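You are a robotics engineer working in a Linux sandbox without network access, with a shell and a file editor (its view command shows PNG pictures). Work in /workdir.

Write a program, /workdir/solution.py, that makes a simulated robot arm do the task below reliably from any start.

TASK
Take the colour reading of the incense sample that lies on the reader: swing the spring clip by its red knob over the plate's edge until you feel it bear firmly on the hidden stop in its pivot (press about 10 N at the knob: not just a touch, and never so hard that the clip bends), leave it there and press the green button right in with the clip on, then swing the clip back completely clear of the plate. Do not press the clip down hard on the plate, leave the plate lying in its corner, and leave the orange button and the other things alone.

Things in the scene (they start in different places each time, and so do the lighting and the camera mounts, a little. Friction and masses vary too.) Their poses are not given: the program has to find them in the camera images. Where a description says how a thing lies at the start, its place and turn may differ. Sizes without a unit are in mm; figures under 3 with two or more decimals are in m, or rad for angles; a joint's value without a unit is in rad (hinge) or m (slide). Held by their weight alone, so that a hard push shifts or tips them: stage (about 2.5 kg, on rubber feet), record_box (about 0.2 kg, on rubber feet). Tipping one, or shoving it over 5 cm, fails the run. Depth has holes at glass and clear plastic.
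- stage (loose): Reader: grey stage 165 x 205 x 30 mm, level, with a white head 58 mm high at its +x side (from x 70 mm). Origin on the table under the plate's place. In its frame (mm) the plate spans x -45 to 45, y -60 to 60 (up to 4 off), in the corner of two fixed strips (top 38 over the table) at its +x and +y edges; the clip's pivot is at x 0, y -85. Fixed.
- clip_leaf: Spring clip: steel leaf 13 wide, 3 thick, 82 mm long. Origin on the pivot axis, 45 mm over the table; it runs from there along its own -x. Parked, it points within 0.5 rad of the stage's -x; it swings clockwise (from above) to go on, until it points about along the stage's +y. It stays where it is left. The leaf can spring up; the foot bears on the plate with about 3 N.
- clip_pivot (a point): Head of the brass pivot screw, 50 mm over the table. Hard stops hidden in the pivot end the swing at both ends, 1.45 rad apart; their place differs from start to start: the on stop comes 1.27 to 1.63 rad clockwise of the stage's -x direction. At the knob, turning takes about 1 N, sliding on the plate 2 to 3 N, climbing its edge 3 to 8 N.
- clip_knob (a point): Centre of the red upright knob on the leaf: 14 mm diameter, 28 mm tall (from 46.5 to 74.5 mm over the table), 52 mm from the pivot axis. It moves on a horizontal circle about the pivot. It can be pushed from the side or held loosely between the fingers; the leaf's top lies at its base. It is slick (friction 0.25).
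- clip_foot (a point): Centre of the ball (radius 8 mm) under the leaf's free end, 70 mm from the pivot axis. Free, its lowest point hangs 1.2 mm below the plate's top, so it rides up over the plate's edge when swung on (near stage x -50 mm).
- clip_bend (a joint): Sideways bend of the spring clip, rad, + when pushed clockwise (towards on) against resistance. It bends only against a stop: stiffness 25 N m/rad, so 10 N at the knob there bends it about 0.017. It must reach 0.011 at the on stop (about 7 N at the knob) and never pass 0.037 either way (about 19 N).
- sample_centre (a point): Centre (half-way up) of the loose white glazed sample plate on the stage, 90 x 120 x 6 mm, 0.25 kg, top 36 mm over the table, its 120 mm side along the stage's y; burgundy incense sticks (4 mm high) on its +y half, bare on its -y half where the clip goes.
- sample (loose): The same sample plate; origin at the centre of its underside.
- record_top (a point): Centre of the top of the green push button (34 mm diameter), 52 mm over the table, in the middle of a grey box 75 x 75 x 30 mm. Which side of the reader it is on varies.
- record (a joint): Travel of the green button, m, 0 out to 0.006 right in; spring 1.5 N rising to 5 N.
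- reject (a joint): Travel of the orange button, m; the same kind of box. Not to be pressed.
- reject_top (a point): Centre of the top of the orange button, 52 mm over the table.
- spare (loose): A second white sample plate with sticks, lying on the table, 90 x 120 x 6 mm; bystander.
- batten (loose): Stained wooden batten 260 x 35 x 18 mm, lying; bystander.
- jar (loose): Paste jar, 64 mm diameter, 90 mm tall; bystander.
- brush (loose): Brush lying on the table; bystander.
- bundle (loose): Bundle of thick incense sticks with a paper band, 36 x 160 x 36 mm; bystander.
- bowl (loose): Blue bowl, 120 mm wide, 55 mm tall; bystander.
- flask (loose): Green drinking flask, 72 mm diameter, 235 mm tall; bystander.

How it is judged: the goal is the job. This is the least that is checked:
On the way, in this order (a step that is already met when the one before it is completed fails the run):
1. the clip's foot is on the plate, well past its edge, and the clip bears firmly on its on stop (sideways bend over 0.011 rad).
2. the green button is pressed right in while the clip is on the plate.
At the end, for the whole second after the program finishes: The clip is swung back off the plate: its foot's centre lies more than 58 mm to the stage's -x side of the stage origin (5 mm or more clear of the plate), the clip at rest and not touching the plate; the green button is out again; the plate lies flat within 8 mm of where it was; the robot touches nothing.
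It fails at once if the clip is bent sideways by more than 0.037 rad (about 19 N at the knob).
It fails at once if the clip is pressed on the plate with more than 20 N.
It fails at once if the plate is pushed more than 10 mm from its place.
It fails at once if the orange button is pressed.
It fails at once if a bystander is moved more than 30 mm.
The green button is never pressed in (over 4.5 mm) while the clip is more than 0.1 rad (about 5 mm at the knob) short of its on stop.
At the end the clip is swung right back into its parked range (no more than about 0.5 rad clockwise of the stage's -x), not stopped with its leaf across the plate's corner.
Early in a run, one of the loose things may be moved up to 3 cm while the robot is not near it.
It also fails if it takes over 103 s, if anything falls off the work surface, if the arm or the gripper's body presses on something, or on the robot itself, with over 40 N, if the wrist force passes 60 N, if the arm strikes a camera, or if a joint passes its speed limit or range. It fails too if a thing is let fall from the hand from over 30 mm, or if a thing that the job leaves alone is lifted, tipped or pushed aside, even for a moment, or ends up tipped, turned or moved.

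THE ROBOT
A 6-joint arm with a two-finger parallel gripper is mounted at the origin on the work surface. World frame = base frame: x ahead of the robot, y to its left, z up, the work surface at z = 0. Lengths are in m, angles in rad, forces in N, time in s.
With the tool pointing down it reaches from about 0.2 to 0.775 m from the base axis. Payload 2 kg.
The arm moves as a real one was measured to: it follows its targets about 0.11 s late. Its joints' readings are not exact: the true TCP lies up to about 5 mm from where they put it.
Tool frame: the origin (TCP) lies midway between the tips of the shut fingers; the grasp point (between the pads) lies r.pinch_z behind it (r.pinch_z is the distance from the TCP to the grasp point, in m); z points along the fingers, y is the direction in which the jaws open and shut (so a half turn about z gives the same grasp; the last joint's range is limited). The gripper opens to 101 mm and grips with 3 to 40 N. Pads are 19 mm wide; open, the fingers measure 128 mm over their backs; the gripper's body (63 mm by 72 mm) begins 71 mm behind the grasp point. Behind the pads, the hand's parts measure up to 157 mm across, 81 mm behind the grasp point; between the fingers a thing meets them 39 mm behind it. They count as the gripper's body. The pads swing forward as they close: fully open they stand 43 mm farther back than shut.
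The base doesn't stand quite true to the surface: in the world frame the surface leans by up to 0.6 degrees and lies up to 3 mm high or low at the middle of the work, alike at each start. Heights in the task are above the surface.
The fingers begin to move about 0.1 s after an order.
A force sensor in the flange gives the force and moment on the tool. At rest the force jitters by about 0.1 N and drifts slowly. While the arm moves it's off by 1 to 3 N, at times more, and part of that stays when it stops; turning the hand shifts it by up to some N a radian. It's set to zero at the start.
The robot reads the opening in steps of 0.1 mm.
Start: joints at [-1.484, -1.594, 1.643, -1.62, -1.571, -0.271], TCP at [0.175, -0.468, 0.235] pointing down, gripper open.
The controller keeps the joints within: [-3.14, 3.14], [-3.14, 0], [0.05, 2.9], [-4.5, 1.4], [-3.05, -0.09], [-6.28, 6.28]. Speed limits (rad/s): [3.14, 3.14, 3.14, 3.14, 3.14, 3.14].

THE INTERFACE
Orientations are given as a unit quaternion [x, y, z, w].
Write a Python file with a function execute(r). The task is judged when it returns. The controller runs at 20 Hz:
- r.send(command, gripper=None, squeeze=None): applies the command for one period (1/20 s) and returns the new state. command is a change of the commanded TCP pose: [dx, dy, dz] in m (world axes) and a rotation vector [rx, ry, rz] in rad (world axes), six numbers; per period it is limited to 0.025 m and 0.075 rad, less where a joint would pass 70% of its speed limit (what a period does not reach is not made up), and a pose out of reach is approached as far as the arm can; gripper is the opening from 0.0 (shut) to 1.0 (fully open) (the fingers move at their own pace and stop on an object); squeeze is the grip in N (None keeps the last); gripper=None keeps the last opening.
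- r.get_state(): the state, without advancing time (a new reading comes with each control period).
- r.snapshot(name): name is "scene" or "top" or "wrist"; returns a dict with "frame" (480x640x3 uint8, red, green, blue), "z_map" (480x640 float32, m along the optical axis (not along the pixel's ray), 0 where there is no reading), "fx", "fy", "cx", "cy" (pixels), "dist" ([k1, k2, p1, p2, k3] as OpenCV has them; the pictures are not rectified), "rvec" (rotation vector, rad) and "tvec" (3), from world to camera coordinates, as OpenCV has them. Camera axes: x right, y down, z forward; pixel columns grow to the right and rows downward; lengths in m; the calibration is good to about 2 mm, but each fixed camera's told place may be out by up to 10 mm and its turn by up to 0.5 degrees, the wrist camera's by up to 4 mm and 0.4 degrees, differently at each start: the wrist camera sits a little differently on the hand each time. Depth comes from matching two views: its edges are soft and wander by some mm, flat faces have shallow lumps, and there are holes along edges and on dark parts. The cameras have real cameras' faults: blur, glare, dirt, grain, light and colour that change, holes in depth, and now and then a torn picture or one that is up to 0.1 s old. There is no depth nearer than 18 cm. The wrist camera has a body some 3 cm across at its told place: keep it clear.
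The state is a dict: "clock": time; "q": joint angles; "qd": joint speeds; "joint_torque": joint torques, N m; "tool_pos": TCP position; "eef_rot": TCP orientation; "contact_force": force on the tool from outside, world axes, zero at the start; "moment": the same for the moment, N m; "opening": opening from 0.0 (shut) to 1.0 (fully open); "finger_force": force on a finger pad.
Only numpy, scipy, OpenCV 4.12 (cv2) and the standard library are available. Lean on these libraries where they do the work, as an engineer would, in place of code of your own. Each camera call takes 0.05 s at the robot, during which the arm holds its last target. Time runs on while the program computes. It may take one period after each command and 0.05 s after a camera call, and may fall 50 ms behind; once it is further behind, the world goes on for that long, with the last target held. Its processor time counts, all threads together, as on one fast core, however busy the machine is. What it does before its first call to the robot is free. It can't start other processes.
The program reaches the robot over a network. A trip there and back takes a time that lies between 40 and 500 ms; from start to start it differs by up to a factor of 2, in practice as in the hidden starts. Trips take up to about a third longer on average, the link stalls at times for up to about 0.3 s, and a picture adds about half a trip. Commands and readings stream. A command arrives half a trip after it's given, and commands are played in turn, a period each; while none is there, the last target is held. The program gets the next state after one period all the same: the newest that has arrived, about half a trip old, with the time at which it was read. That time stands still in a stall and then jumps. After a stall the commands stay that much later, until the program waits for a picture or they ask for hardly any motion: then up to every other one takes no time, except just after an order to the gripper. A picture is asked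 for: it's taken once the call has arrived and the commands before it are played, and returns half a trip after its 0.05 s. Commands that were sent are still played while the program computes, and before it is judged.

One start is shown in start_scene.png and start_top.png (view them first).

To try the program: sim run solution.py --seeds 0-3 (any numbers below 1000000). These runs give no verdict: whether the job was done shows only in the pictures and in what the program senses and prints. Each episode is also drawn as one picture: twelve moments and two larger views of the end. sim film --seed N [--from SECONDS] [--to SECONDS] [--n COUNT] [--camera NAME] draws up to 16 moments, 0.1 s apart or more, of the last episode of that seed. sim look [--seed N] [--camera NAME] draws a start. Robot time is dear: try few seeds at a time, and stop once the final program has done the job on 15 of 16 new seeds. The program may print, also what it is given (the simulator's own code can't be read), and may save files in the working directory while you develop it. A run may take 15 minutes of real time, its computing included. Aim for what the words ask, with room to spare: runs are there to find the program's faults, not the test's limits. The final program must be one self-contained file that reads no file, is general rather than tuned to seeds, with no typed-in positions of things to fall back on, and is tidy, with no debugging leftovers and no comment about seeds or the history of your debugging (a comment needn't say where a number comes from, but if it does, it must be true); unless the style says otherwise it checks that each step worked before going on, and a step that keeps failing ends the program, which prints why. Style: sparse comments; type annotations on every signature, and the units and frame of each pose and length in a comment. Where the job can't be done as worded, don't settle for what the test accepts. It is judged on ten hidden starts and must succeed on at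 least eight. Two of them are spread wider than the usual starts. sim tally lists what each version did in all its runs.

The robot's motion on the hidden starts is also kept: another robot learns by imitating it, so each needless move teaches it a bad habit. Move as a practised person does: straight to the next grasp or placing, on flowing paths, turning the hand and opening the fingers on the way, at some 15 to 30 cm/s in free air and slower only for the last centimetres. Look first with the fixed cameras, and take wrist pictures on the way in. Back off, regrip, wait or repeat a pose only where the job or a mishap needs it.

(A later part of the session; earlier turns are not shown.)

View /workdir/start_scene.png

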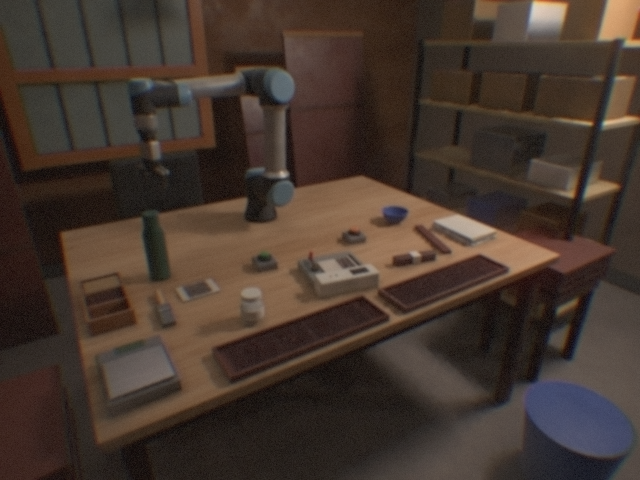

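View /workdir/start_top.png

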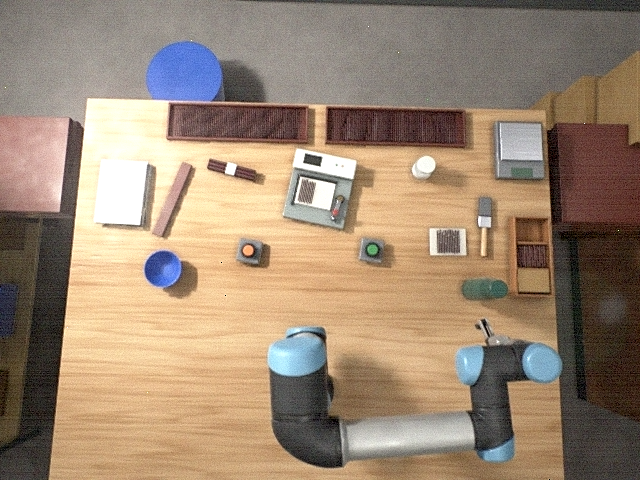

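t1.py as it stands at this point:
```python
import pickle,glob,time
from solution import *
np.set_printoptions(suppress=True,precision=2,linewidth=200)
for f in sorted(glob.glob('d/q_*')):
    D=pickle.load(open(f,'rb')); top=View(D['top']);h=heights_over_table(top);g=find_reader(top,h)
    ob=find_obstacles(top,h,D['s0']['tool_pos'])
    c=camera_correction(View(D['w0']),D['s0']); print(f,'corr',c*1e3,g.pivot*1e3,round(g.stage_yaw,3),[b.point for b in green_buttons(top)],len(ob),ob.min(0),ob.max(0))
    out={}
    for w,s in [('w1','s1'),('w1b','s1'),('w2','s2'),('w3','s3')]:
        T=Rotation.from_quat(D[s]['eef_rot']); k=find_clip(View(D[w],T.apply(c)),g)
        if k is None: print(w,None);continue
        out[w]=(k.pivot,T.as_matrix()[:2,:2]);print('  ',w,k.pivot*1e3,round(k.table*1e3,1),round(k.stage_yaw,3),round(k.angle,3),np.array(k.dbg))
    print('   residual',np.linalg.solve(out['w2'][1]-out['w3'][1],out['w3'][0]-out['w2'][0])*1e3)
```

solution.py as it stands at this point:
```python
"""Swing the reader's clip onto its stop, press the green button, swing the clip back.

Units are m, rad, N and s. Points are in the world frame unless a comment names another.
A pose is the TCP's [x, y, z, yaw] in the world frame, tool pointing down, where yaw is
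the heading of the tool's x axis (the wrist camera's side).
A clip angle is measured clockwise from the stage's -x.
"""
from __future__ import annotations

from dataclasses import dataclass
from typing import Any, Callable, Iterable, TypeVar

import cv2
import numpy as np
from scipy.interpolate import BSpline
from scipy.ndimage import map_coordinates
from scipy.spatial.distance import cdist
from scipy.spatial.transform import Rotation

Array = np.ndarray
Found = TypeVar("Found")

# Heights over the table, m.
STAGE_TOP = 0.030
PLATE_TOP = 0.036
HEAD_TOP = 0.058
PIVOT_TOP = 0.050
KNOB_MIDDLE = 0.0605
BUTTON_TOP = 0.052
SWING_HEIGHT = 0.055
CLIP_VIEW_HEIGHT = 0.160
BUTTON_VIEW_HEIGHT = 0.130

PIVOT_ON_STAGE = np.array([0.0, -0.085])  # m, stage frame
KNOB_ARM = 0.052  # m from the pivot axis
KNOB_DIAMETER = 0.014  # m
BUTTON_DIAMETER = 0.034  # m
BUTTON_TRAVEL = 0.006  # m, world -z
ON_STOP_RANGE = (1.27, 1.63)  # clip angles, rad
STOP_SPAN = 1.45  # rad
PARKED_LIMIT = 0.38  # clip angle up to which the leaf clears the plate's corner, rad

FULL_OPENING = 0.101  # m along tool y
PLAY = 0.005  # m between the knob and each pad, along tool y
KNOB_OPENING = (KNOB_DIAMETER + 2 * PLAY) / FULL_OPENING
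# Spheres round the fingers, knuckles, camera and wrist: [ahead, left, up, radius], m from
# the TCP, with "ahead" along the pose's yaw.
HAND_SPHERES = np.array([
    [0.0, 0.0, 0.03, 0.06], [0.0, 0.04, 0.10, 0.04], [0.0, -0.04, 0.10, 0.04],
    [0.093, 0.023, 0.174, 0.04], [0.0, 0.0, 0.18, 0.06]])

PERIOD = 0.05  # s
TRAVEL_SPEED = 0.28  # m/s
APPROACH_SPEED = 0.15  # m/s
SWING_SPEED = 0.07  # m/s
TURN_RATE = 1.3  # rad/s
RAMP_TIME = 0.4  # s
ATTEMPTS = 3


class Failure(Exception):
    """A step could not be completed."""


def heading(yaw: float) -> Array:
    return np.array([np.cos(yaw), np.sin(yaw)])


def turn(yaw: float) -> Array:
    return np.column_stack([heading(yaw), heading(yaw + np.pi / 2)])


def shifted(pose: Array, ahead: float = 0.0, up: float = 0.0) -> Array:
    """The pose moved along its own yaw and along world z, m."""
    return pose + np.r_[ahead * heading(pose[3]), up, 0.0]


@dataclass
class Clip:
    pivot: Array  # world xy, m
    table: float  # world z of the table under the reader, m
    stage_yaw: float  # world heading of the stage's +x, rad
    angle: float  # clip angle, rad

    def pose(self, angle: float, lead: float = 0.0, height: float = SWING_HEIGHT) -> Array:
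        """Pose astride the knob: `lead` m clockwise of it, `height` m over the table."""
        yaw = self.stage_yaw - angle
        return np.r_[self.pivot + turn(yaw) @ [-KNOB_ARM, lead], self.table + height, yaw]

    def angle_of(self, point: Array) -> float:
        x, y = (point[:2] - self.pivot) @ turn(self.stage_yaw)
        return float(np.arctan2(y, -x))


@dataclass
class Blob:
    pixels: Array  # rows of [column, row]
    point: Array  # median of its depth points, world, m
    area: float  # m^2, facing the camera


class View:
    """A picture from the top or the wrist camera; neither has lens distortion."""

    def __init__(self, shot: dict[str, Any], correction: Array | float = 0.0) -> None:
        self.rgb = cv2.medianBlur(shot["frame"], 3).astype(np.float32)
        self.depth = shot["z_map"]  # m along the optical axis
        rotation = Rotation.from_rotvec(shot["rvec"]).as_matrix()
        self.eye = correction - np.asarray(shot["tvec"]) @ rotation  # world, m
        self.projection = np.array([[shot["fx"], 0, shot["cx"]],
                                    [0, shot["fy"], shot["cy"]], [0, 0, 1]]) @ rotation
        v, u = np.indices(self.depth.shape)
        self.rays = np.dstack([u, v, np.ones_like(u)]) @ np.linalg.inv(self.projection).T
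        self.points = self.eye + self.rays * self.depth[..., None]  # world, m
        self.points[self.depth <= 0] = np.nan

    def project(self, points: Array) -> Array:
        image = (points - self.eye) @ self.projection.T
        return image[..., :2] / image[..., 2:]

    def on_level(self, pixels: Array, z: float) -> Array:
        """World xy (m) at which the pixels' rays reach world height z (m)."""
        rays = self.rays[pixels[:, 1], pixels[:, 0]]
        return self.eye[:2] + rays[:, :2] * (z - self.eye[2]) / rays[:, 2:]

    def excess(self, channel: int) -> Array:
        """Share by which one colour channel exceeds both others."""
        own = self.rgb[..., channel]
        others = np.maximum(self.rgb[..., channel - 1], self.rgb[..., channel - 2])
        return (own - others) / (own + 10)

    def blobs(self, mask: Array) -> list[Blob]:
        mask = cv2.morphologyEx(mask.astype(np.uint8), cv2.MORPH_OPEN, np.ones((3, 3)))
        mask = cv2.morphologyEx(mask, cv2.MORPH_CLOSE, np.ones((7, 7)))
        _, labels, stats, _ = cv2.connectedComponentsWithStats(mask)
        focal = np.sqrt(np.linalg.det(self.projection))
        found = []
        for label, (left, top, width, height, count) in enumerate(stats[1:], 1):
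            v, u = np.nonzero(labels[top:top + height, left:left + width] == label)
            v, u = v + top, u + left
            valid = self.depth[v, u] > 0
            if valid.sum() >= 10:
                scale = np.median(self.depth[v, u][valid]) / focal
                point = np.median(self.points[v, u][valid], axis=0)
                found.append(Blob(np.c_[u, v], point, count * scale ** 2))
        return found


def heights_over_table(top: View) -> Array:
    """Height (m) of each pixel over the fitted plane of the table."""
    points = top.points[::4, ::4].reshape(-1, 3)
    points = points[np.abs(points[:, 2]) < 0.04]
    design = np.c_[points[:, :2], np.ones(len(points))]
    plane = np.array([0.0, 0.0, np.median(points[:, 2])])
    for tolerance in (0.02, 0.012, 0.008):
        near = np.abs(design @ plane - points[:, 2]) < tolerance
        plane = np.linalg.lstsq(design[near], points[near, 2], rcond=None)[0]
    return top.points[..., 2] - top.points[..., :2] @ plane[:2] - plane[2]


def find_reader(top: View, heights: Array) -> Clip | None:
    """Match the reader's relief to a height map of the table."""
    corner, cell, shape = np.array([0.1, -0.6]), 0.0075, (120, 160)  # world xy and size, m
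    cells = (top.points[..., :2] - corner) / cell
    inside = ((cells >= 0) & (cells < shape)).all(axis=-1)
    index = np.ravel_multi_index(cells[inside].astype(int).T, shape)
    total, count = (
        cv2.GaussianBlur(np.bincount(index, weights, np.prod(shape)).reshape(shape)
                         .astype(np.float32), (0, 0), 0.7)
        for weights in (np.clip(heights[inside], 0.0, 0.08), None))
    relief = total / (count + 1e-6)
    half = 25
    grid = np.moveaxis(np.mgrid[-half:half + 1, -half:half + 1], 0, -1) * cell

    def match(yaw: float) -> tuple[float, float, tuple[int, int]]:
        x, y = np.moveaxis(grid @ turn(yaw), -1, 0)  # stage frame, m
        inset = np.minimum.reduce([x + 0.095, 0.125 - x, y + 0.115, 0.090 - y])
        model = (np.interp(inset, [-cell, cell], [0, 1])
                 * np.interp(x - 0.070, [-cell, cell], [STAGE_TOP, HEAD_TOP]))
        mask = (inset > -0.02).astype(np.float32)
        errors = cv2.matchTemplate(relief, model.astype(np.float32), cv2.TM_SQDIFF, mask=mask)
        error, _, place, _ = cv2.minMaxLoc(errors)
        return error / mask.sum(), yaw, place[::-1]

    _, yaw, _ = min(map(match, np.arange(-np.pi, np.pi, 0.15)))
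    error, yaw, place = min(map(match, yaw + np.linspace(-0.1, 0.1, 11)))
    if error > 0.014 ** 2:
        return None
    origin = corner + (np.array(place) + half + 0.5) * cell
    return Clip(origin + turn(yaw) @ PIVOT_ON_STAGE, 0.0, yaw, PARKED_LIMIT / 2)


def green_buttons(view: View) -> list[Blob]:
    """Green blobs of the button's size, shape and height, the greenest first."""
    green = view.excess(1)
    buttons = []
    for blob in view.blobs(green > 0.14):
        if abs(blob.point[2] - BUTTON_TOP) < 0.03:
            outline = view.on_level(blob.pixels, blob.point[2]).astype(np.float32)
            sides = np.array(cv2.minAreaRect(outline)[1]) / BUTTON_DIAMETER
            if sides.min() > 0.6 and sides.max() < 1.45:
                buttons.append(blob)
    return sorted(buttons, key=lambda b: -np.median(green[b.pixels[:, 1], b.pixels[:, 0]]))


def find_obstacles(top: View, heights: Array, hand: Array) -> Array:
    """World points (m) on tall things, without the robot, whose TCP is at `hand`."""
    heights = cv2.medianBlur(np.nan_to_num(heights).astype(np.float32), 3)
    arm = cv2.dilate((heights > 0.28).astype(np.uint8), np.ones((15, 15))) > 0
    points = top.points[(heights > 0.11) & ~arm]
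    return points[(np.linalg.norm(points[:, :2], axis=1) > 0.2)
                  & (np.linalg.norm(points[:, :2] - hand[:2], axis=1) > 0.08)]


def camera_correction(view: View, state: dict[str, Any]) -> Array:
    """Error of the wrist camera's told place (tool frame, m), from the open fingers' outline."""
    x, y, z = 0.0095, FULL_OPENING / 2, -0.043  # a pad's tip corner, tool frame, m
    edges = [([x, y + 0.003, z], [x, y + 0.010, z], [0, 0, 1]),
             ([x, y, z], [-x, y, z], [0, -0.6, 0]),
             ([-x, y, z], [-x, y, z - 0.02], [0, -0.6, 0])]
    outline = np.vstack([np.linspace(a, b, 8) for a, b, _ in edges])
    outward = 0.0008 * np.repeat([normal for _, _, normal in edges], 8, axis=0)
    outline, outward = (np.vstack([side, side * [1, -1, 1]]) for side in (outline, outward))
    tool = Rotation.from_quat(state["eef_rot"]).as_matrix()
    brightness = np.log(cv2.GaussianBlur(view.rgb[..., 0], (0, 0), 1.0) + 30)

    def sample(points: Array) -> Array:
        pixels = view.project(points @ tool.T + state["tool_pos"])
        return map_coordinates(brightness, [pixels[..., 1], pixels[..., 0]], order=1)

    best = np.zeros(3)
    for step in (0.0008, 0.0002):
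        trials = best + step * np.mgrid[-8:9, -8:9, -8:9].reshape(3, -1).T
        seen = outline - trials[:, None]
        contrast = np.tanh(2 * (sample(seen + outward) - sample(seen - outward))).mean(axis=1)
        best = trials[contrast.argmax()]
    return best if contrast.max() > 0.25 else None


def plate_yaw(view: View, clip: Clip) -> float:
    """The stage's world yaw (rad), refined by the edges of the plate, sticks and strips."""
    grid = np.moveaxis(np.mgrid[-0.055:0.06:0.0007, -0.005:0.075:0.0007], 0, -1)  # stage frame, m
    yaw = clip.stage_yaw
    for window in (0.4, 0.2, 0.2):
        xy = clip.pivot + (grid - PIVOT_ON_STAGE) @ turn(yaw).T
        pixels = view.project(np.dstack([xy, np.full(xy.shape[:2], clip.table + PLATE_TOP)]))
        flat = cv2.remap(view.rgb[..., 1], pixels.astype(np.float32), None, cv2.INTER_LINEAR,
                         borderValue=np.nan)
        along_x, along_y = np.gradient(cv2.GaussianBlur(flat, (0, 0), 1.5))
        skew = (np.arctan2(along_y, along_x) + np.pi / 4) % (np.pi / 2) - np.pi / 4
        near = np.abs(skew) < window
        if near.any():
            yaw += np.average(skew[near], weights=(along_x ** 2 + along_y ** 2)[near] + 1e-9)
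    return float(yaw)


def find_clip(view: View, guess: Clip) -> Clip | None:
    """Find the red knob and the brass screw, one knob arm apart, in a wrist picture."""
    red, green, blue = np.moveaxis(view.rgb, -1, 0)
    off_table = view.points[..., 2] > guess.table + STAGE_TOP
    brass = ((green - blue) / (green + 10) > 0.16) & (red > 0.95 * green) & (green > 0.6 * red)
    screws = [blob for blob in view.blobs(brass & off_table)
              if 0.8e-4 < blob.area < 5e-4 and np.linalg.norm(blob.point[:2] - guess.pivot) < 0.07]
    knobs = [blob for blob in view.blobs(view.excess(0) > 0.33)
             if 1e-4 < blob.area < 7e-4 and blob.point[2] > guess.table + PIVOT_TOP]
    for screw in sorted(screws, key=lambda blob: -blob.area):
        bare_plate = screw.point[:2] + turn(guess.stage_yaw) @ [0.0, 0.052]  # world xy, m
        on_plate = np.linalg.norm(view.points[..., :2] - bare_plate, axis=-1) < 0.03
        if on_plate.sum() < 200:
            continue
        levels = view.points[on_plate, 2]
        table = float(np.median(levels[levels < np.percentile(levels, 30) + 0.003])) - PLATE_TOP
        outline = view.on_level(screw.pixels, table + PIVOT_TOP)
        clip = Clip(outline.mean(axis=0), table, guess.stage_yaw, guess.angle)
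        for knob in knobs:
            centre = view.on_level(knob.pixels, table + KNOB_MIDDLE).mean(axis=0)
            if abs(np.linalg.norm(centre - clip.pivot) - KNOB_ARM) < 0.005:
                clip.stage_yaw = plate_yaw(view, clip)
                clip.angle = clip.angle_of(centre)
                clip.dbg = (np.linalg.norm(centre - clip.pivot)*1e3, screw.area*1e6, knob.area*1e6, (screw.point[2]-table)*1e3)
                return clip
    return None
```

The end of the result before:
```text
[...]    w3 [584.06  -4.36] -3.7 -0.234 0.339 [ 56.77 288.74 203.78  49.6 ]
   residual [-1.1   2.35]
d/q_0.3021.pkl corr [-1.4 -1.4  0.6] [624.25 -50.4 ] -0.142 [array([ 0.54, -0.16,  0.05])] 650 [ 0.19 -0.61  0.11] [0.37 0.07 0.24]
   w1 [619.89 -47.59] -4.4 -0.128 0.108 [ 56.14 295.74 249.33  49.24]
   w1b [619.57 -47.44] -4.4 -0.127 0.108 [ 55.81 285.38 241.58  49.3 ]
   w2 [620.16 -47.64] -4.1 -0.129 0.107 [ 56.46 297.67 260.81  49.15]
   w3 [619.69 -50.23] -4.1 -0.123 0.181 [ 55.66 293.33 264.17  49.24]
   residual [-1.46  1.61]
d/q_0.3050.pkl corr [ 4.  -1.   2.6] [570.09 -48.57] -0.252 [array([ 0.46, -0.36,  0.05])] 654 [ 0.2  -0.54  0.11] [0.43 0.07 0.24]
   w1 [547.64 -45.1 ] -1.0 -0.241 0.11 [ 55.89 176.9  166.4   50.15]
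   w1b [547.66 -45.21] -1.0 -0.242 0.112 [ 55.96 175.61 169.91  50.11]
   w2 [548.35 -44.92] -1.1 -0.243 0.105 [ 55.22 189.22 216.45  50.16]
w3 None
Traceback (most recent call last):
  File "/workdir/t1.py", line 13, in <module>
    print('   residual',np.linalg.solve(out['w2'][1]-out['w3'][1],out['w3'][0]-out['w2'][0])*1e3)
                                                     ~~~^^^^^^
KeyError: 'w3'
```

```bash
cd /workdir; cat > t2.py <<'E'
import pickle,glob,time
from solution import *
rows=[];tops=[]
for f in sorted(glob.glob('d/q_*')):
    D=pickle.load(open(f,'rb')); view=View(D['w1b'])
    red, green, blue = np.moveaxis(view.rgb, -1, 0)
    c=np.s_[50:240,325:425]
    g=lambda a:cv2.applyColorMap(np.clip(a*400,0,255).astype('u1'),cv2.COLORMAP_TURBO)[c]
    rows.append(cv2.resize(np.vstack([D['w1b']['frame'][c][...,::-1],g((green-blue)/(green+10)),g(view.excess(0))]),None,fx=3.2,fy=3.2,interpolation=0))
    top=View(D['top']);h=heights_over_table(top);ob=find_obstacles(top,h,D['s0']['tool_pos']);im=D['top']['frame'][...,::-1].copy();p=top.project(ob).round().astype(int);im[p[:,1],p[:,0]]=(255,0,255);tops.append(im)
cv2.imwrite('m.png',np.hstack(rows));cv2.imwrite('m2.png',np.hstack(tops[1:4]))
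E
python3 t2.py
```

View /workdir/m.png

View /workdir/m2.png

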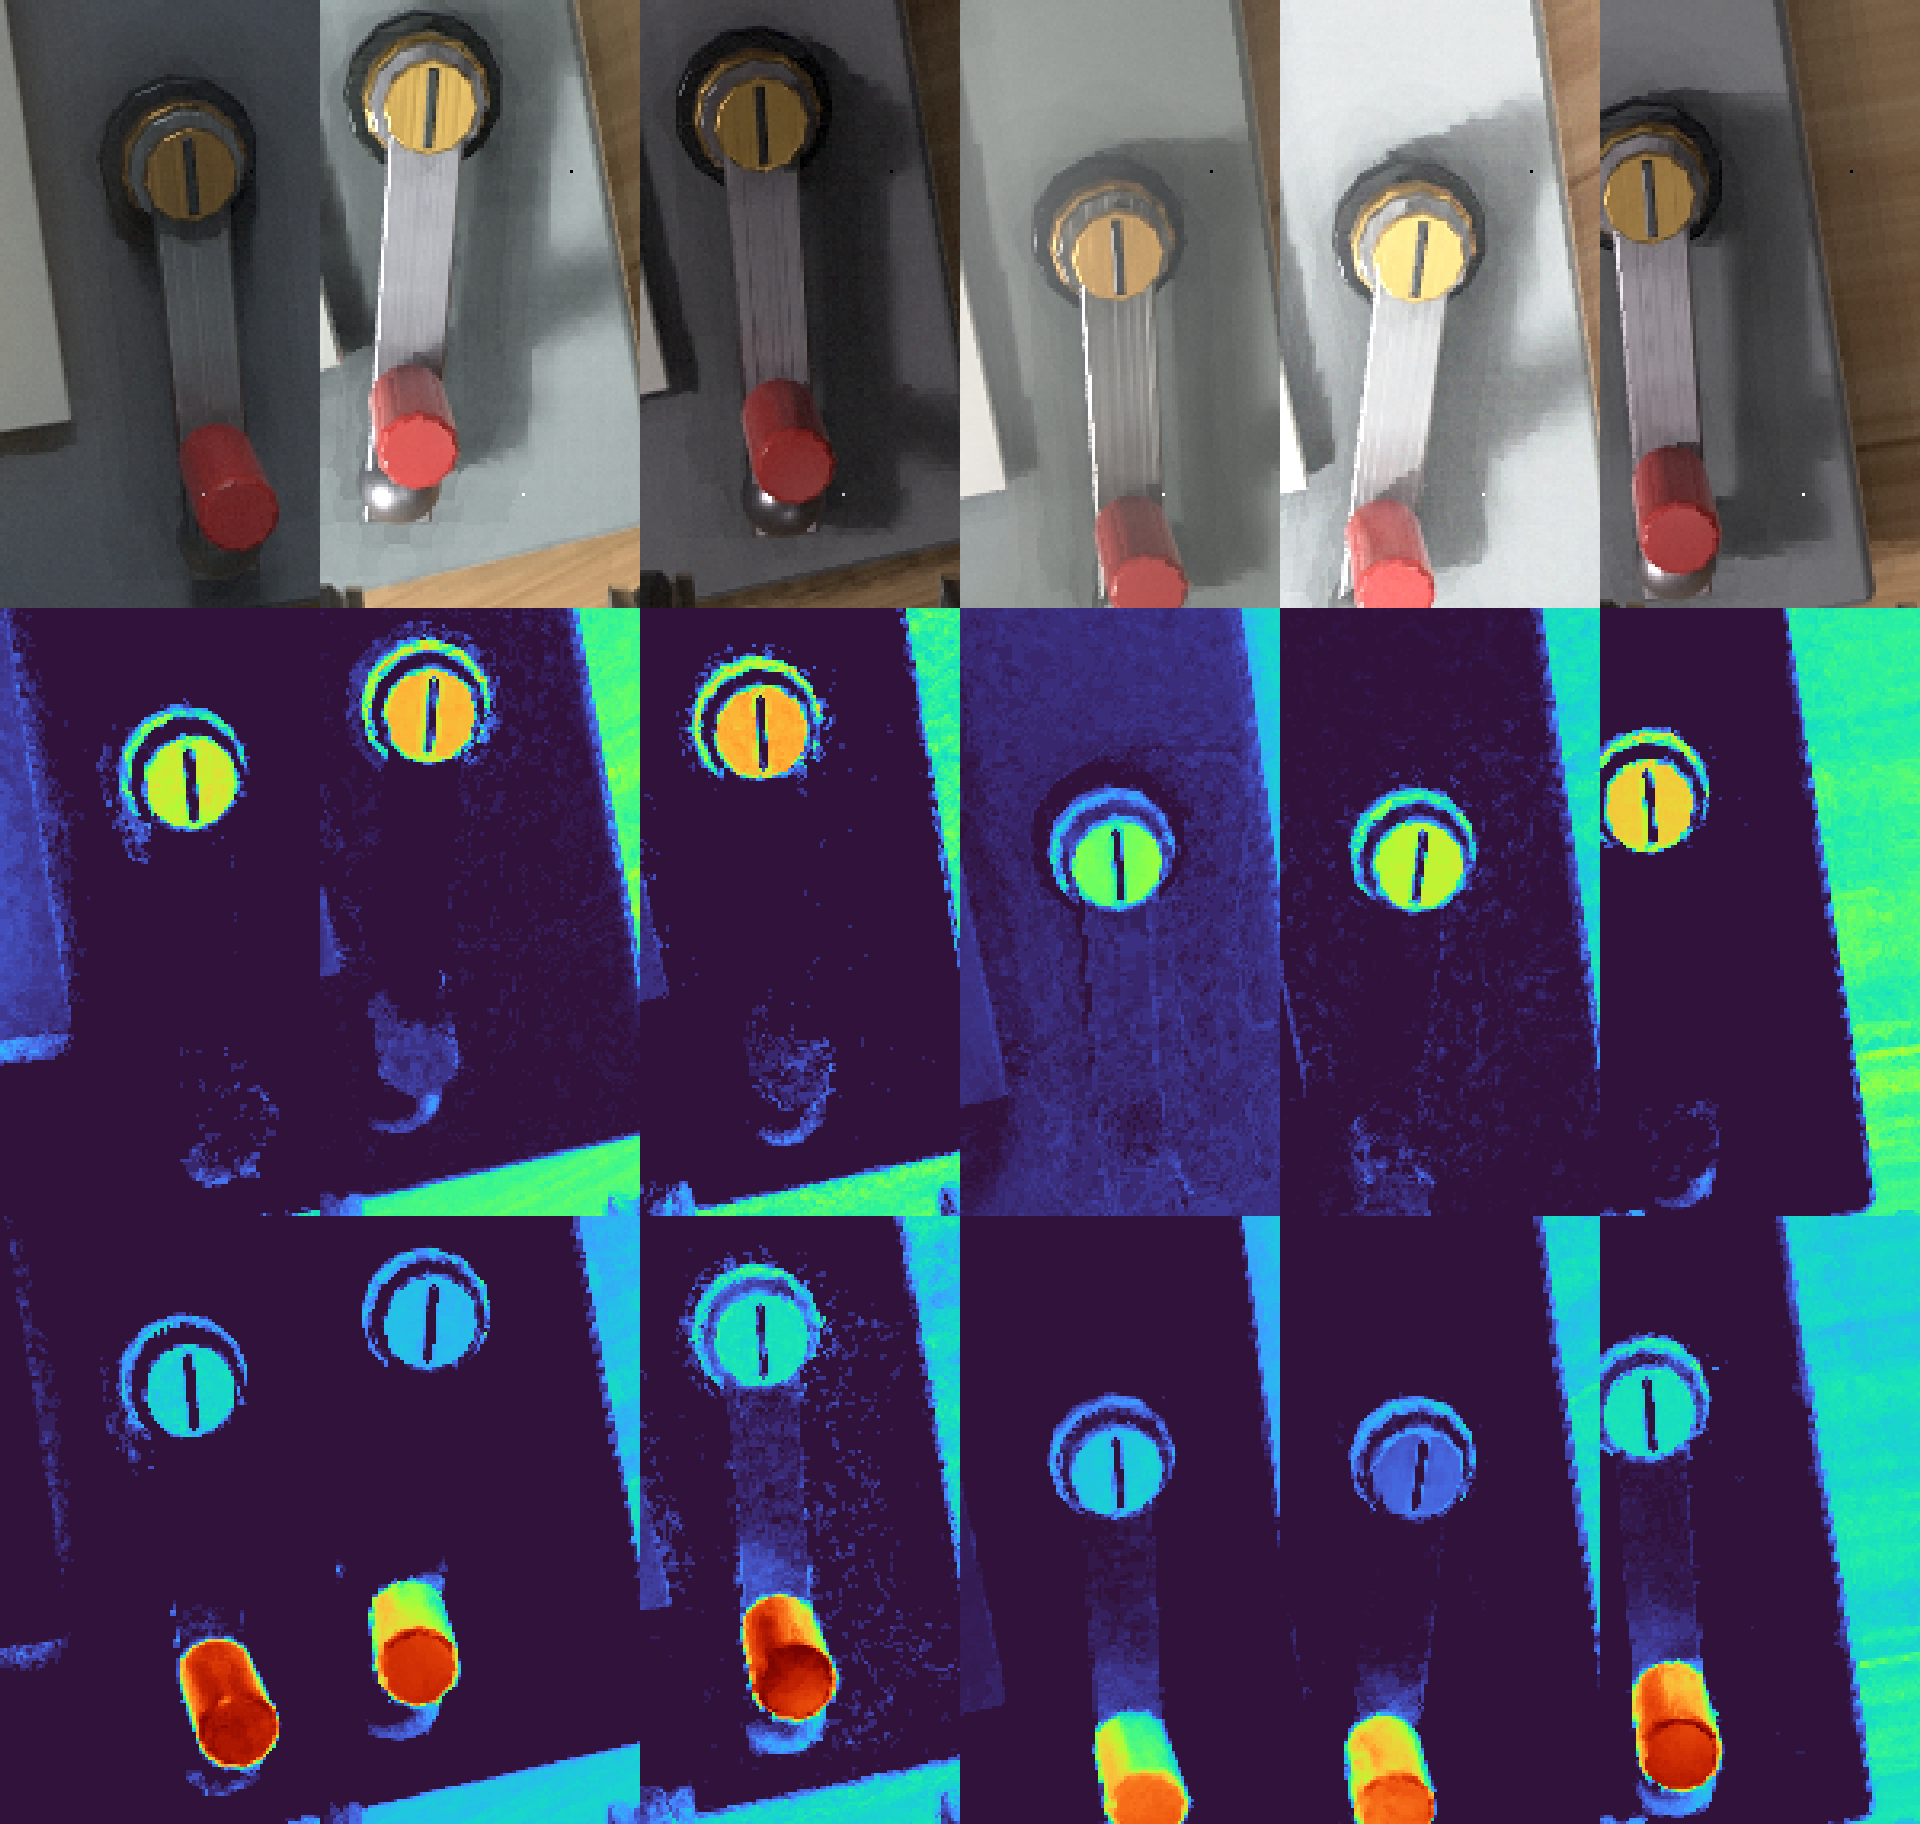

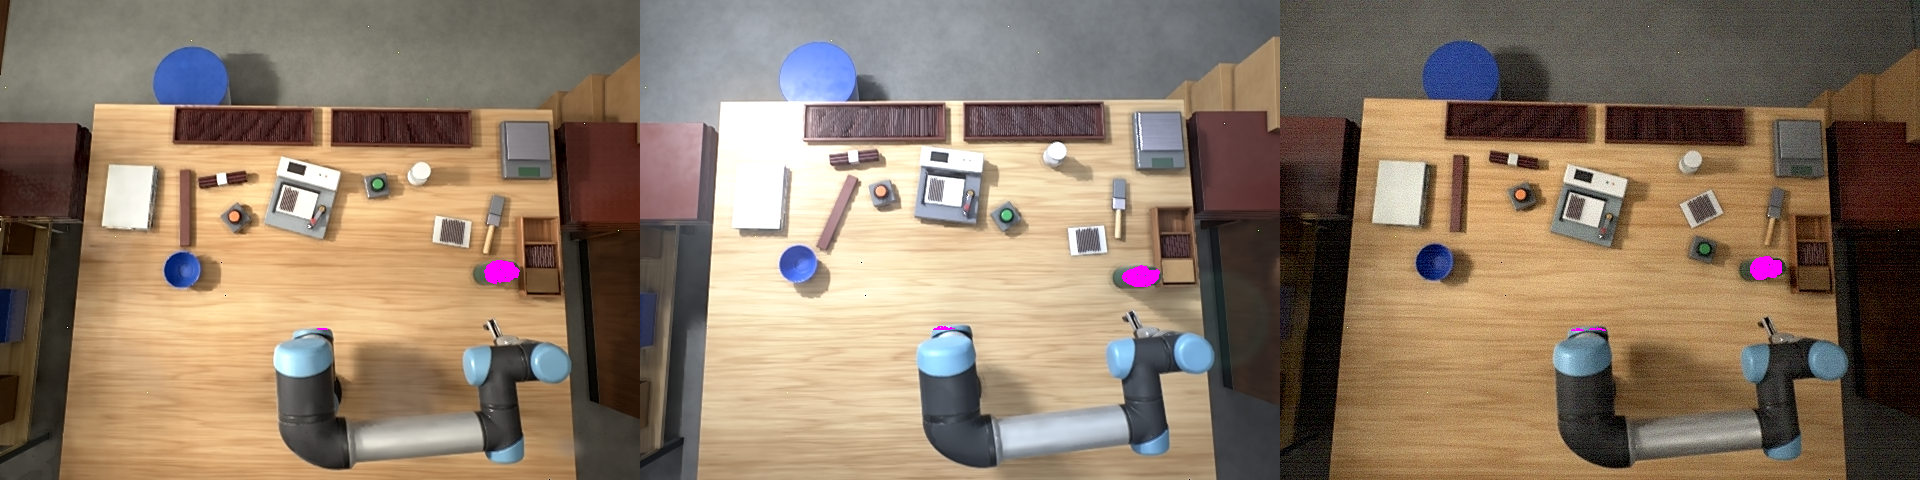

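```bash
cd /workdir; python3 - <<'E'
s=open('solution.py').read()
s=s.replace("KNOB_MIDDLE = 0.0605","KNOB_BASE = 0.0465\nKNOB_TOP = 0.0745").replace("KNOB_DIAMETER = 0.014  # m\n","KNOB_DIAMETER = 0.014  # m\nSCREW_DIAMETER = 0.015  # m\n")
s=s.replace("axis=1) > 0.2)","axis=1) > 0.25)")
s=s.replace('''    def excess(self''','''    def sample(self, image: Array, xy: Array, z: float) -> Array:
        """The image at a grid of world xy on the level z (m); NaN outside the picture."""
        pixels = self.project(np.dstack([xy, np.full(xy.shape[:2], z)])).astype(np.float32)
        return cv2.remap(image, pixels, None, cv2.INTER_LINEAR, borderValue=np.nan)

    def disc_centre(self, score: Array, near: Array, diameter: float, levels: list[float]) -> Array:
        """World xy (m) of the upright axis whose discs at world heights `levels` score most."""
        step, half = 0.0004, 100  # m, cells
        xy = near[:2] + np.moveaxis(np.mgrid[-half:half + 1, -half:half + 1], 0, -1) * step
        size = 2 * round(diameter / step / 2) + 1
        disc = cv2.getStructuringElement(cv2.MORPH_ELLIPSE, (size, size)).astype(np.float32)
        flat = sum(np.nan_to_num(self.sample(score, xy, z)) for z in levels)
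        response = cv2.filter2D(np.maximum(flat, 0), -1, disc, borderType=cv2.BORDER_CONSTANT)
        response[np.linalg.norm(xy - near[:2], axis=-1) > 0.012] = 0
        return xy[response >= 0.97 * response.max()].mean(axis=0)

    def excess(self''')
a=s.index("        pixels = view.project(np.dstack([xy, np.full(xy.shape[:2], clip.table"); b=s.index("        along_x, along_y")
s=s[:a]+"        flat = view.sample(view.rgb[..., 1], xy, clip.table + PLATE_TOP)\n"+s[b:]
s=s.replace("state: dict[str, Any]) -> Array:\n    \"\"\"Error","state: dict[str, Any]) -> Array | None:\n    \"\"\"Error")
s=s[:s.index("def find_clip")]+'''def find_clip(view: View, guess: Clip) -> Clip | None:
    """Find the red knob and the brass screw, one knob arm apart, in a wrist picture."""
    red, green, blue = np.moveaxis(view.rgb, -1, 0)
    redness = view.excess(0)
    yellowness = (np.minimum(red, green) - blue) / (green + 10)
    raised = ~(view.points[..., 2] < guess.table + STAGE_TOP)
    screws = [blob for blob in view.blobs((yellowness > 0.16) & raised)
              if 0.6e-4 < blob.area < 8e-4 and np.linalg.norm(blob.point[:2] - guess.pivot) < 0.07]
    knobs = [blob for blob in view.blobs((redness > 0.28) & (redness > 2 * yellowness) & raised)
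             if 0.6e-4 < blob.area < 8e-4 and blob.point[2] > guess.table + KNOB_BASE]
    for screw in sorted(screws, key=lambda blob: -blob.area):
        bare_plate = screw.point[:2] + turn(guess.stage_yaw) @ [0.0, 0.055]  # world xy, m
        levels = view.points[np.linalg.norm(view.points[..., :2] - bare_plate, axis=-1) < 0.028, 2]
        if len(levels) < 200:
            continue
        table = float(np.median(levels[levels < np.percentile(levels, 30) + 0.003])) - PLATE_TOP
        if abs(screw.point[2] - table - PIVOT_TOP) > 0.007:
            continue
        pivot = view.disc_centre(yellowness, screw.point, SCREW_DIAMETER, [table + PIVOT_TOP])
        for knob in knobs:
            centre = view.disc_centre(redness, knob.point, KNOB_DIAMETER,
                                      [table + KNOB_BASE, table + KNOB_TOP])
            if abs(np.linalg.norm(centre - pivot) - KNOB_ARM) < 0.003:
                clip = Clip(pivot, table, guess.stage_yaw, guess.angle)
                clip.stage_yaw = plate_yaw(view, clip)
                clip.angle = clip.angle_of(centre)
                clip.dbg = (np.linalg.norm(centre - clip.pivot)*1e3, screw.area*1e6, knob.area*1e6, (screw.point[2]-table)*1e3)
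                return clip
    return None
'''
open('solution.py','w').write(s)
E
python3 t1.py
```

```text
d/q_0.2901.pkl corr [2.4 2.4 3.4] [587.05 -54.74] 0.308 [array([0.59, 0.37, 0.05])] 556 [ 0.32 -0.5   0.1 ] [ 0.39 -0.44  0.23]
   w1 [579.31 -70.52] -1.1 0.281 0.021 [ 51.7  251.26 260.29  49.04]
   w1b [579.26 -70.64] -1.2 0.28 0.022 [ 51.67 225.84 260.11  49.26]
   w2 [579.61 -70.58] -1.2 0.28 0.023 [ 51.2  235.94 231.26  49.28]
   w3 [580.73 -70.88] -1.3 0.283 0.026 [ 51.72 222.9  264.98  49.41]
   residual [0.26 0.93]
d/q_0.2920.pkl corr [ 0.4 -0.4 -0.2] [583.45  -3.13] -0.272 [array([ 0.66, -0.19,  0.04])] 635 [ 0.34 -0.6   0.1 ] [ 0.41 -0.5   0.23]
   w1 [580.99  -0.99] -3.9 -0.24 0.289 [ 52.78 274.86 222.09  49.01]
   w1b [580.88  -1.01] -3.9 -0.241 0.29 [ 52.53 283.52 223.2   49.26]
   w2 [581.18  -1.24] -3.6 -0.243 0.289 [ 52.58 306.24 244.09  49.31]
   w3 [583.01  -1.66] -3.6 -0.234 0.299 [ 52.45 289.2  224.25  49.54]
   residual [1.23 0.95]
d/q_0.3021.pkl corr [-1.4 -1.4  0.6] [624.25 -50.4 ] -0.142 [array([ 0.54, -0.16,  0.05])] 592 [ 0.31 -0.61  0.11] [ 0.37 -0.5   0.24]
   w1 [616.93 -47.9 ] -4.4 -0.127 0.129 [ 52.63 297.23 255.04  49.18]
   w1b [616.99 -47.91] -4.3 -0.127 0.129 [ 52.8  300.6  250.62  49.08]
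   w2 [617.12 -47.95] -4.0 -0.129 0.127 [ 52.85 300.08 270.18  49.1 ]
   w3 [618.11 -47.91] -4.0 -0.122 0.141 [ 52.67 311.51 273.9   49.05]
   residual [0.71 0.41]
d/q_0.3050.pkl corr [ 4.  -1.   2.6] [570.09 -48.57] -0.252 [array([ 0.46, -0.36,  0.05])] 595 [ 0.36 -0.54  0.11] [ 0.43 -0.48  0.24]
   w1 [547.72 -45.24] -1.0 -0.241 0.115 [ 52.17 177.47 187.92  50.1 ]
   w1b [547.7 -45.2] -0.9 -0.242 0.113 [ 52.17 175.61 190.45  50.07]
   w2 [547.87 -45.19] -1.1 -0.243 0.114 [ 51.87 189.22 261.63  50.13]
   w3 [548.48 -45.46] -0.7 -0.213 0.139 [ 51.77 180.6  242.45  50.2 ]
   residual [0.35 0.43]
d/q_0.3126.pkl corr [ 2.8 -1.4  4.2] [521.81 -77.66] -0.292 [array([ 0.47, -0.3 ,  0.05])] 576 [ 0.32 -0.54  0.11] [ 0.38 -0.46  0.24]
   w1 [500.42 -69.64] -0.6 -0.274 0.297 [ 51.67 276.64 243.62  48.  ]
   w1b [500.35 -69.55] -0.6 -0.274 0.296 [ 51.74 269.17 246.82  48.29]
   w2 [500.57 -69.97] -0.7 -0.277 0.293 [ 51.43 263.94 259.48  48.63]
   w3 [501.67 -71.22] -1.0 -0.242 0.329 [ 51.59 314.84 267.98  48.51]
   residual [0.39 1.31]
d/q_0.3176.pkl corr [ 0.4 -0.6  4.2] [ 640.36 -186.15] 0.048 [array([0.45, 0.36, 0.05])] 600 [ 0.31 -0.56  0.12] [ 0.38 -0.49  0.25]
   w1 [ 626.79 -172.63] -3.2 0.055 0.112 [ 52.53 267.69 257.8   48.58]
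   w1b [ 626.7  -172.62] -3.2 0.055 0.112 [ 52.46 263.77 257.76  48.72]
   w2 [ 626.94 -172.83] -3.0 0.052 0.112 [ 52.5  283.31 272.    48.48]
   w3 [ 628.53 -173.02] -3.3 0.068 0.124 [ 52.05 310.33 278.55  48.7 ]
   residual [0.84 1.02]
```

```bash
cd /workdir; python3 - <<'E'
s=open('solution.py').read()
s=s.replace("                clip.stage_yaw = plate_yaw(view, clip)\n","                if guess.angle < PARKED_LIMIT:  # otherwise the hand hides the plate\n                    clip.stage_yaw = plate_yaw(view, clip)\n")
s=''.join(l for l in s.splitlines(True) if 'clip.dbg' not in l)
s+='''

def find_button(view: View, guess: Array) -> Array | None:
    """Centre of the green button's top (world, m) in a wrist picture."""
    for blob in green_buttons(view):
        if np.linalg.norm(blob.point[:2] - guess[:2]) < 0.08:
            centre = view.disc_centre(view.excess(1), blob.point, BUTTON_DIAMETER, [blob.point[2]])
            return np.r_[centre, blob.point[2]]
    return None


def rounded(*poses: Array) -> Array:
    """A dense path from the first pose to the last that rounds the corners between."""
    degree = min(2, len(poses) - 1)
    knots = np.pad(np.linspace(0, 1, len(poses) - degree + 1), degree, mode="edge")
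    return BSpline(knots, np.array(poses), degree)(np.linspace(0, 1, 121))


def clearance(path: Array, obstacles: Array) -> float:
    """Least gap (m) between the hand and columns standing under the obstacle points."""
    centres = np.vstack([pose[:3] + np.c_[HAND_SPHERES[:, :2] @ turn(pose[3]).T, HAND_SPHERES[:, 2]]
                         for pose in path[::5]])
    above = np.maximum(centres[:, 2:] - obstacles[:, 2], 0)
    gaps = np.hypot(cdist(centres[:, :2], obstacles[:, :2]), above).min(axis=1, initial=1.0)
    return float((gaps - np.resize(HAND_SPHERES[:, 3], len(gaps))).min())


def first_clear(paths: Iterable[Array], gap_of: Callable[[Array], float]) -> Array:
    """The first path with ample room, or failing that the roomiest."""
    tried = []
    for path in paths:
        tried.append((gap_of(path), path))
        if tried[-1][0] > 0.045:
            break
    gap, path = max(tried, key=lambda entry: entry[0])
    if gap < -0.01:
        raise Failure("a tall thing stands in the hand's way")
    return path


class Arm:
    """Streams poses to the robot and remembers the last one commanded."""

    def __init__(self, robot: Any) -> None:
        self.robot = robot
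        self.state = robot.get_state()
        x_axis = Rotation.from_quat(self.state["eef_rot"]).apply([1, 0, 0])
        self.pose = np.r_[self.state["tool_pos"], np.arctan2(x_axis[1], x_axis[0])]
        self.opening = self.state["opening"]
        self.camera_error = np.zeros(3)  # tool frame, m

    def step(self, pose: Array) -> None:
        change = pose - self.pose
        self.state = self.robot.send([*change[:3], 0.0, 0.0, change[3]], self.opening, 40.0)
        self.pose = pose

    def follow(self, path: Array, speed: float, end_speed: float = 0.0, limit: float = np.inf,
               opening: float | None = None) -> None:
        """Run along a path (speeds in m/s), failing if the force changes by `limit` N.

        The fingers go to `opening` once the hand is 25 mm from where it set off.
        """
        legs = np.diff(path, axis=0)
        times = np.r_[0, np.cumsum(np.maximum(np.linalg.norm(legs[:, :3], axis=1) / speed,
                                              np.abs(legs[:, 3]) / TURN_RATE))]
        rest = self.state["contact_force"]
        done = rate = 0.0
        while done < times[-1]:
            braking = np.sqrt((end_speed / speed) ** 2 + 2 * (times[-1] - done) / RAMP_TIME)
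            rate = min(1.0, rate + PERIOD / RAMP_TIME, max(braking - PERIOD / RAMP_TIME, 0.05))
            done += rate * PERIOD
            if opening is not None and np.linalg.norm(self.pose[:3] - path[0, :3]) > 0.025:
                self.opening = opening
            self.step(np.array([np.interp(done, times, values) for values in path.T]))
            push = self.state["contact_force"] - rest
            if np.linalg.norm(push) > limit:
                eased = self.state["tool_pos"] + 0.003 * push / np.linalg.norm(push)
                self.step(np.r_[eased, self.pose[3]])
                raise Failure("the hand met an unexpected obstacle")

    def wrist_view(self) -> View:
        for _ in range(12):
            if np.linalg.norm(self.state["tool_pos"] - self.pose[:3]) < 0.003:
                break
            self.step(self.pose)
        shot = self.robot.snapshot("wrist")
        self.state = self.robot.get_state()
        return View(shot, Rotation.from_quat(self.state["eef_rot"]).apply(self.camera_error))

    def look_for(self, name: str, find: Callable[[View], Found | None]) -> Found:
        """Find a thing with the wrist camera, widening the view if two pictures miss it."""
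        for attempt in range(2 * ATTEMPTS):
            if attempt and attempt % 2 == 0:
                self.follow(rounded(self.pose, shifted(self.pose, 0.015, 0.05)), TRAVEL_SPEED)
            found = find(self.wrist_view())
            if found is not None:
                return found
        raise Failure(f"the wrist camera cannot find the {name}")


def survey(arm: Arm) -> tuple[Clip, Array, Array]:
    """Rough clip, green button's top and obstacle points (world, m) from the top camera."""
    for _ in range(2 * ATTEMPTS):
        top = View(arm.robot.snapshot("top"))
        heights = heights_over_table(top)
        clip, buttons = find_reader(top, heights), green_buttons(top)
        if clip is not None and buttons:
            button = np.r_[buttons[0].point[:2], BUTTON_TOP]
            return clip, button, find_obstacles(top, heights, arm.pose)
    raise Failure("the top camera cannot find the reader and the green button")


def calibrate(arm: Arm) -> None:
    for _ in range(ATTEMPTS):
        error = camera_correction(arm.wrist_view(), arm.state)
        if error is not None:
            arm.camera_error = error
            return
    print("The fingertips cannot be made out: using the wrist camera's told place.")


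def travel(start: Array, goal: Array, rise: float = 0.0, hump: float = 0.0) -> Array:
    """A path that sets off `rise` m straight up and arches `hump` m over the direct line."""
    corner = shifted(start, up=rise)
    return rounded(start, shifted(start, up=rise / 3), corner,
                   shifted((corner + goal) / 2, up=hump), goal)


def go_and_see_clip(arm: Arm, guess: Clip, obstacles: Array, rise: float) -> Clip:
    goal = guess.pose(guess.angle, height=CLIP_VIEW_HEIGHT)
    paths = (travel(arm.pose, goal, rise + extra) for extra in (0.0, 0.04, 0.08, 0.14, 0.2))
    arm.follow(first_clear(paths, lambda path: clearance(path, obstacles)), TRAVEL_SPEED,
               opening=KNOB_OPENING)
    return arm.look_for("clip", lambda view: find_clip(view, guess))


def swing(arm: Arm, clip: Clip, angle: float, end_speed: float = 0.0) -> None:
    """Come down astride the knob and carry it round to a clip angle (rad)."""
    seat = clip.pose(clip.angle)
    arm.follow(rounded(arm.pose, shifted(seat, up=0.06), shifted(seat, up=0.03), seat),
               APPROACH_SPEED, limit=12.0)
    lead = PLAY * np.sign(angle - clip.angle)
    arc = [clip.pose(a, lead) for a in np.linspace(clip.angle, angle, 60)]
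    arm.follow(np.array([seat, *arc]), SWING_SPEED, end_speed, limit=15.0)


def bear_on_stop(arm: Arm, clip: Clip, angle: float) -> float:
    forces = []
    held = 0
    for i in range(200):
        felt = clip.angle_of(arm.state["tool_pos"]) - np.arctan2(PLAY, KNOB_ARM)
        force = -arm.state["contact_force"][:2] @ heading(clip.stage_yaw - felt + np.pi / 2)
        if not forces or force < np.median(forces[-12:]) + 1.5 or i < 8:
            forces.append(force)
        rise = force - np.median(forces[-12:])
        held += rise > 7.5
        if held >= 4:
            return felt
        angle += np.clip(felt + (9 - rise) / 5000 / KNOB_ARM - angle, 0, 0.01)
        arm.step(clip.pose(angle, PLAY))
    raise Failure("no stop")


def press_button(arm: Arm, guess: Array, obstacles: Array) -> None:
    def route(yaw: float) -> Array:
        return travel(arm.pose, shifted(np.r_[guess[:2], BUTTON_VIEW_HEIGHT, yaw], -0.02), 0.07)

    def gap_of(path: Array) -> float:
        return min(clearance(path, obstacles), clearance(np.r_[guess, path[-1, 3]][None], obstacles))

    turns = sorted(np.arange(-1.2, 2.5, 0.3), key=abs)
    arm.follow(first_clear((route(arm.pose[3] + t) for t in turns), gap_of), TRAVEL_SPEED, opening=0.0)
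    top = np.r_[arm.look_for("green button", lambda view: find_button(view, guess)), arm.pose[3]]
    arm.follow(rounded(arm.pose, shifted(top, up=0.04), shifted(top, up=0.006)), APPROACH_SPEED, 0.02, limit=15.0)
    rest = arm.state["contact_force"][2]
    for i in range(100):
        force = arm.state["contact_force"][2] - rest
        if force > 10:
            return
        z = arm.state["tool_pos"][2] - (14 - force) / 6000
        arm.step(shifted(arm.pose, up=np.clip(z - arm.pose[2], -0.001, 0)))
    raise Failure("button")


def take_reading(arm: Arm) -> None:
    guess, button, obstacles = survey(arm)
    calibrate(arm)
    clip = go_and_see_clip(arm, guess, obstacles, 0.0)
    swing(arm, clip, ON_STOP_RANGE[0] - 0.12, 0.01)
    clip.angle = bear_on_stop(arm, clip, ON_STOP_RANGE[0] - 0.12)
    print("felt", clip.angle)
    arm.follow(rounded(arm.pose, clip.pose(clip.angle)), SWING_SPEED)
    press_button(arm, button, obstacles)
    clip = go_and_see_clip(arm, clip, obstacles, 0.07)
    parked = clip.angle - STOP_SPAN + 0.1
    swing(arm, clip, parked)
    clip.angle = parked
    free = clip.pose(parked)
    arm.follow(rounded(arm.pose, free, shifted(free, up=0.08)), APPROACH_SPEED)
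    clip = arm.look_for("clip", lambda view: find_clip(view, clip))


def execute(r: Any) -> None:
    try:
        take_reading(Arm(r))
    except Failure as failure:
        print(f"Stopped: {failure}.")
'''
open('solution.py','w').write(s)
E
cat > wrap.txt <<'E'

import pickle as _pk
_ex=execute
def _spy(n,fmt=lambda x:x):
    f=globals()[n]
    def g(*a,**k):
        o=f(*a,**k); _L['ev'].append((n,len(_L['log']),_pk.loads(_pk.dumps(o)))); print(n,len(_L['log']),fmt(o)); return o
    globals()[n]=g
_fc=lambda c:c and '%s tab %.1f yaw %.3f ang %.3f'%((c.pivot*1e3).round(1),c.table*1e3,c.stage_yaw,c.angle)
_mm=lambda x:x if x is None else (x*1e3).round(1)
_spy('find_reader',_fc);_spy('find_clip',_fc);_spy('find_button',_mm);_spy('camera_correction',_mm);_spy('bear_on_stop')
_L={}
class _P:
    def __init__(s,r): s.r=r; s.c=np.r_[r.get_state()['tool_pos'],0,0,0]
    def get_state(s): return s.r.get_state()
    def snapshot(s,n):
        o=s.r.snapshot(n); _L['shots'].append((n,len(_L['log']),o,s.r.get_state())); return o
    def send(s,c,g=None,q=None):
        o=s.r.send(c,g,q); s.c=s.c+c; _L['log'].append((s.c,o)); return o
def execute(r):
    _L.update(log=[],shots=[],ev=[])
    try: _ex(_P(r))
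    finally:
        n='d/r_%08d.pkl'%(abs(_L['shots'][0][2]['tvec'][1])*1e8); print(n); _pk.dump(_L,open(n,'wb'))
E
cat > run.sh <<'E'
cat solution.py wrap.txt > dev.py; sim run dev.py --seeds $1 | tee -a runs.log | grep -v drawn
E
sh run.sh 0-2
```

```text
seed 0: ran (17.02 s, 0.23 s of it while the program computed)
  peaks (forces smoothed over 0.04 s; joint_speed as a share of its limit): {'wrist_N': 9.37, 'joint_speed': 0.45}
  printed:
    find_reader 0 [521.8 -77.7] tab 0.0 yaw -0.292 ang 0.190
    camera_correction 0 [ 2.8 -1.4  4.2]
    find_clip 49 [500.4 -69.6] tab -0.5 yaw -0.274 ang 0.297
    Stopped: no stop.
    d/r_55125705.pkl
seed 1: ran (17.42 s, 0.26 s of it while the program computed)
  peaks (forces smoothed over 0.04 s; joint_speed as a share of its limit): {'wrist_N': 7.85, 'joint_speed': 0.45}
  printed:
    find_reader 0 [587.1 -54.7] tab 0.0 yaw 0.308 ang 0.190
    camera_correction 0 [2.4 2.4 3.4]
    find_clip 51 [579.2 -70.5] tab -1.0 yaw 0.282 ang 0.021
    Stopped: no stop.
    d/r_54157708.pkl
seed 2: ran (17.6 s, 0.25 s of it while the program computed)
  peaks (forces smoothed over 0.04 s; joint_speed as a share of its limit): {'wrist_N': 8.12, 'joint_speed': 0.45}
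  printed:
    find_reader 0 [570.1 -48.6] tab 0.0 yaw -0.252 ang 0.190
    camera_correction 0 [ 4.  -1.   2.6]
    find_clip 53 [547.5 -45.2] tab -0.9 yaw -0.242 ang 0.112
    Stopped: no stop.
    d/r_55723177.pkl
3 run
```

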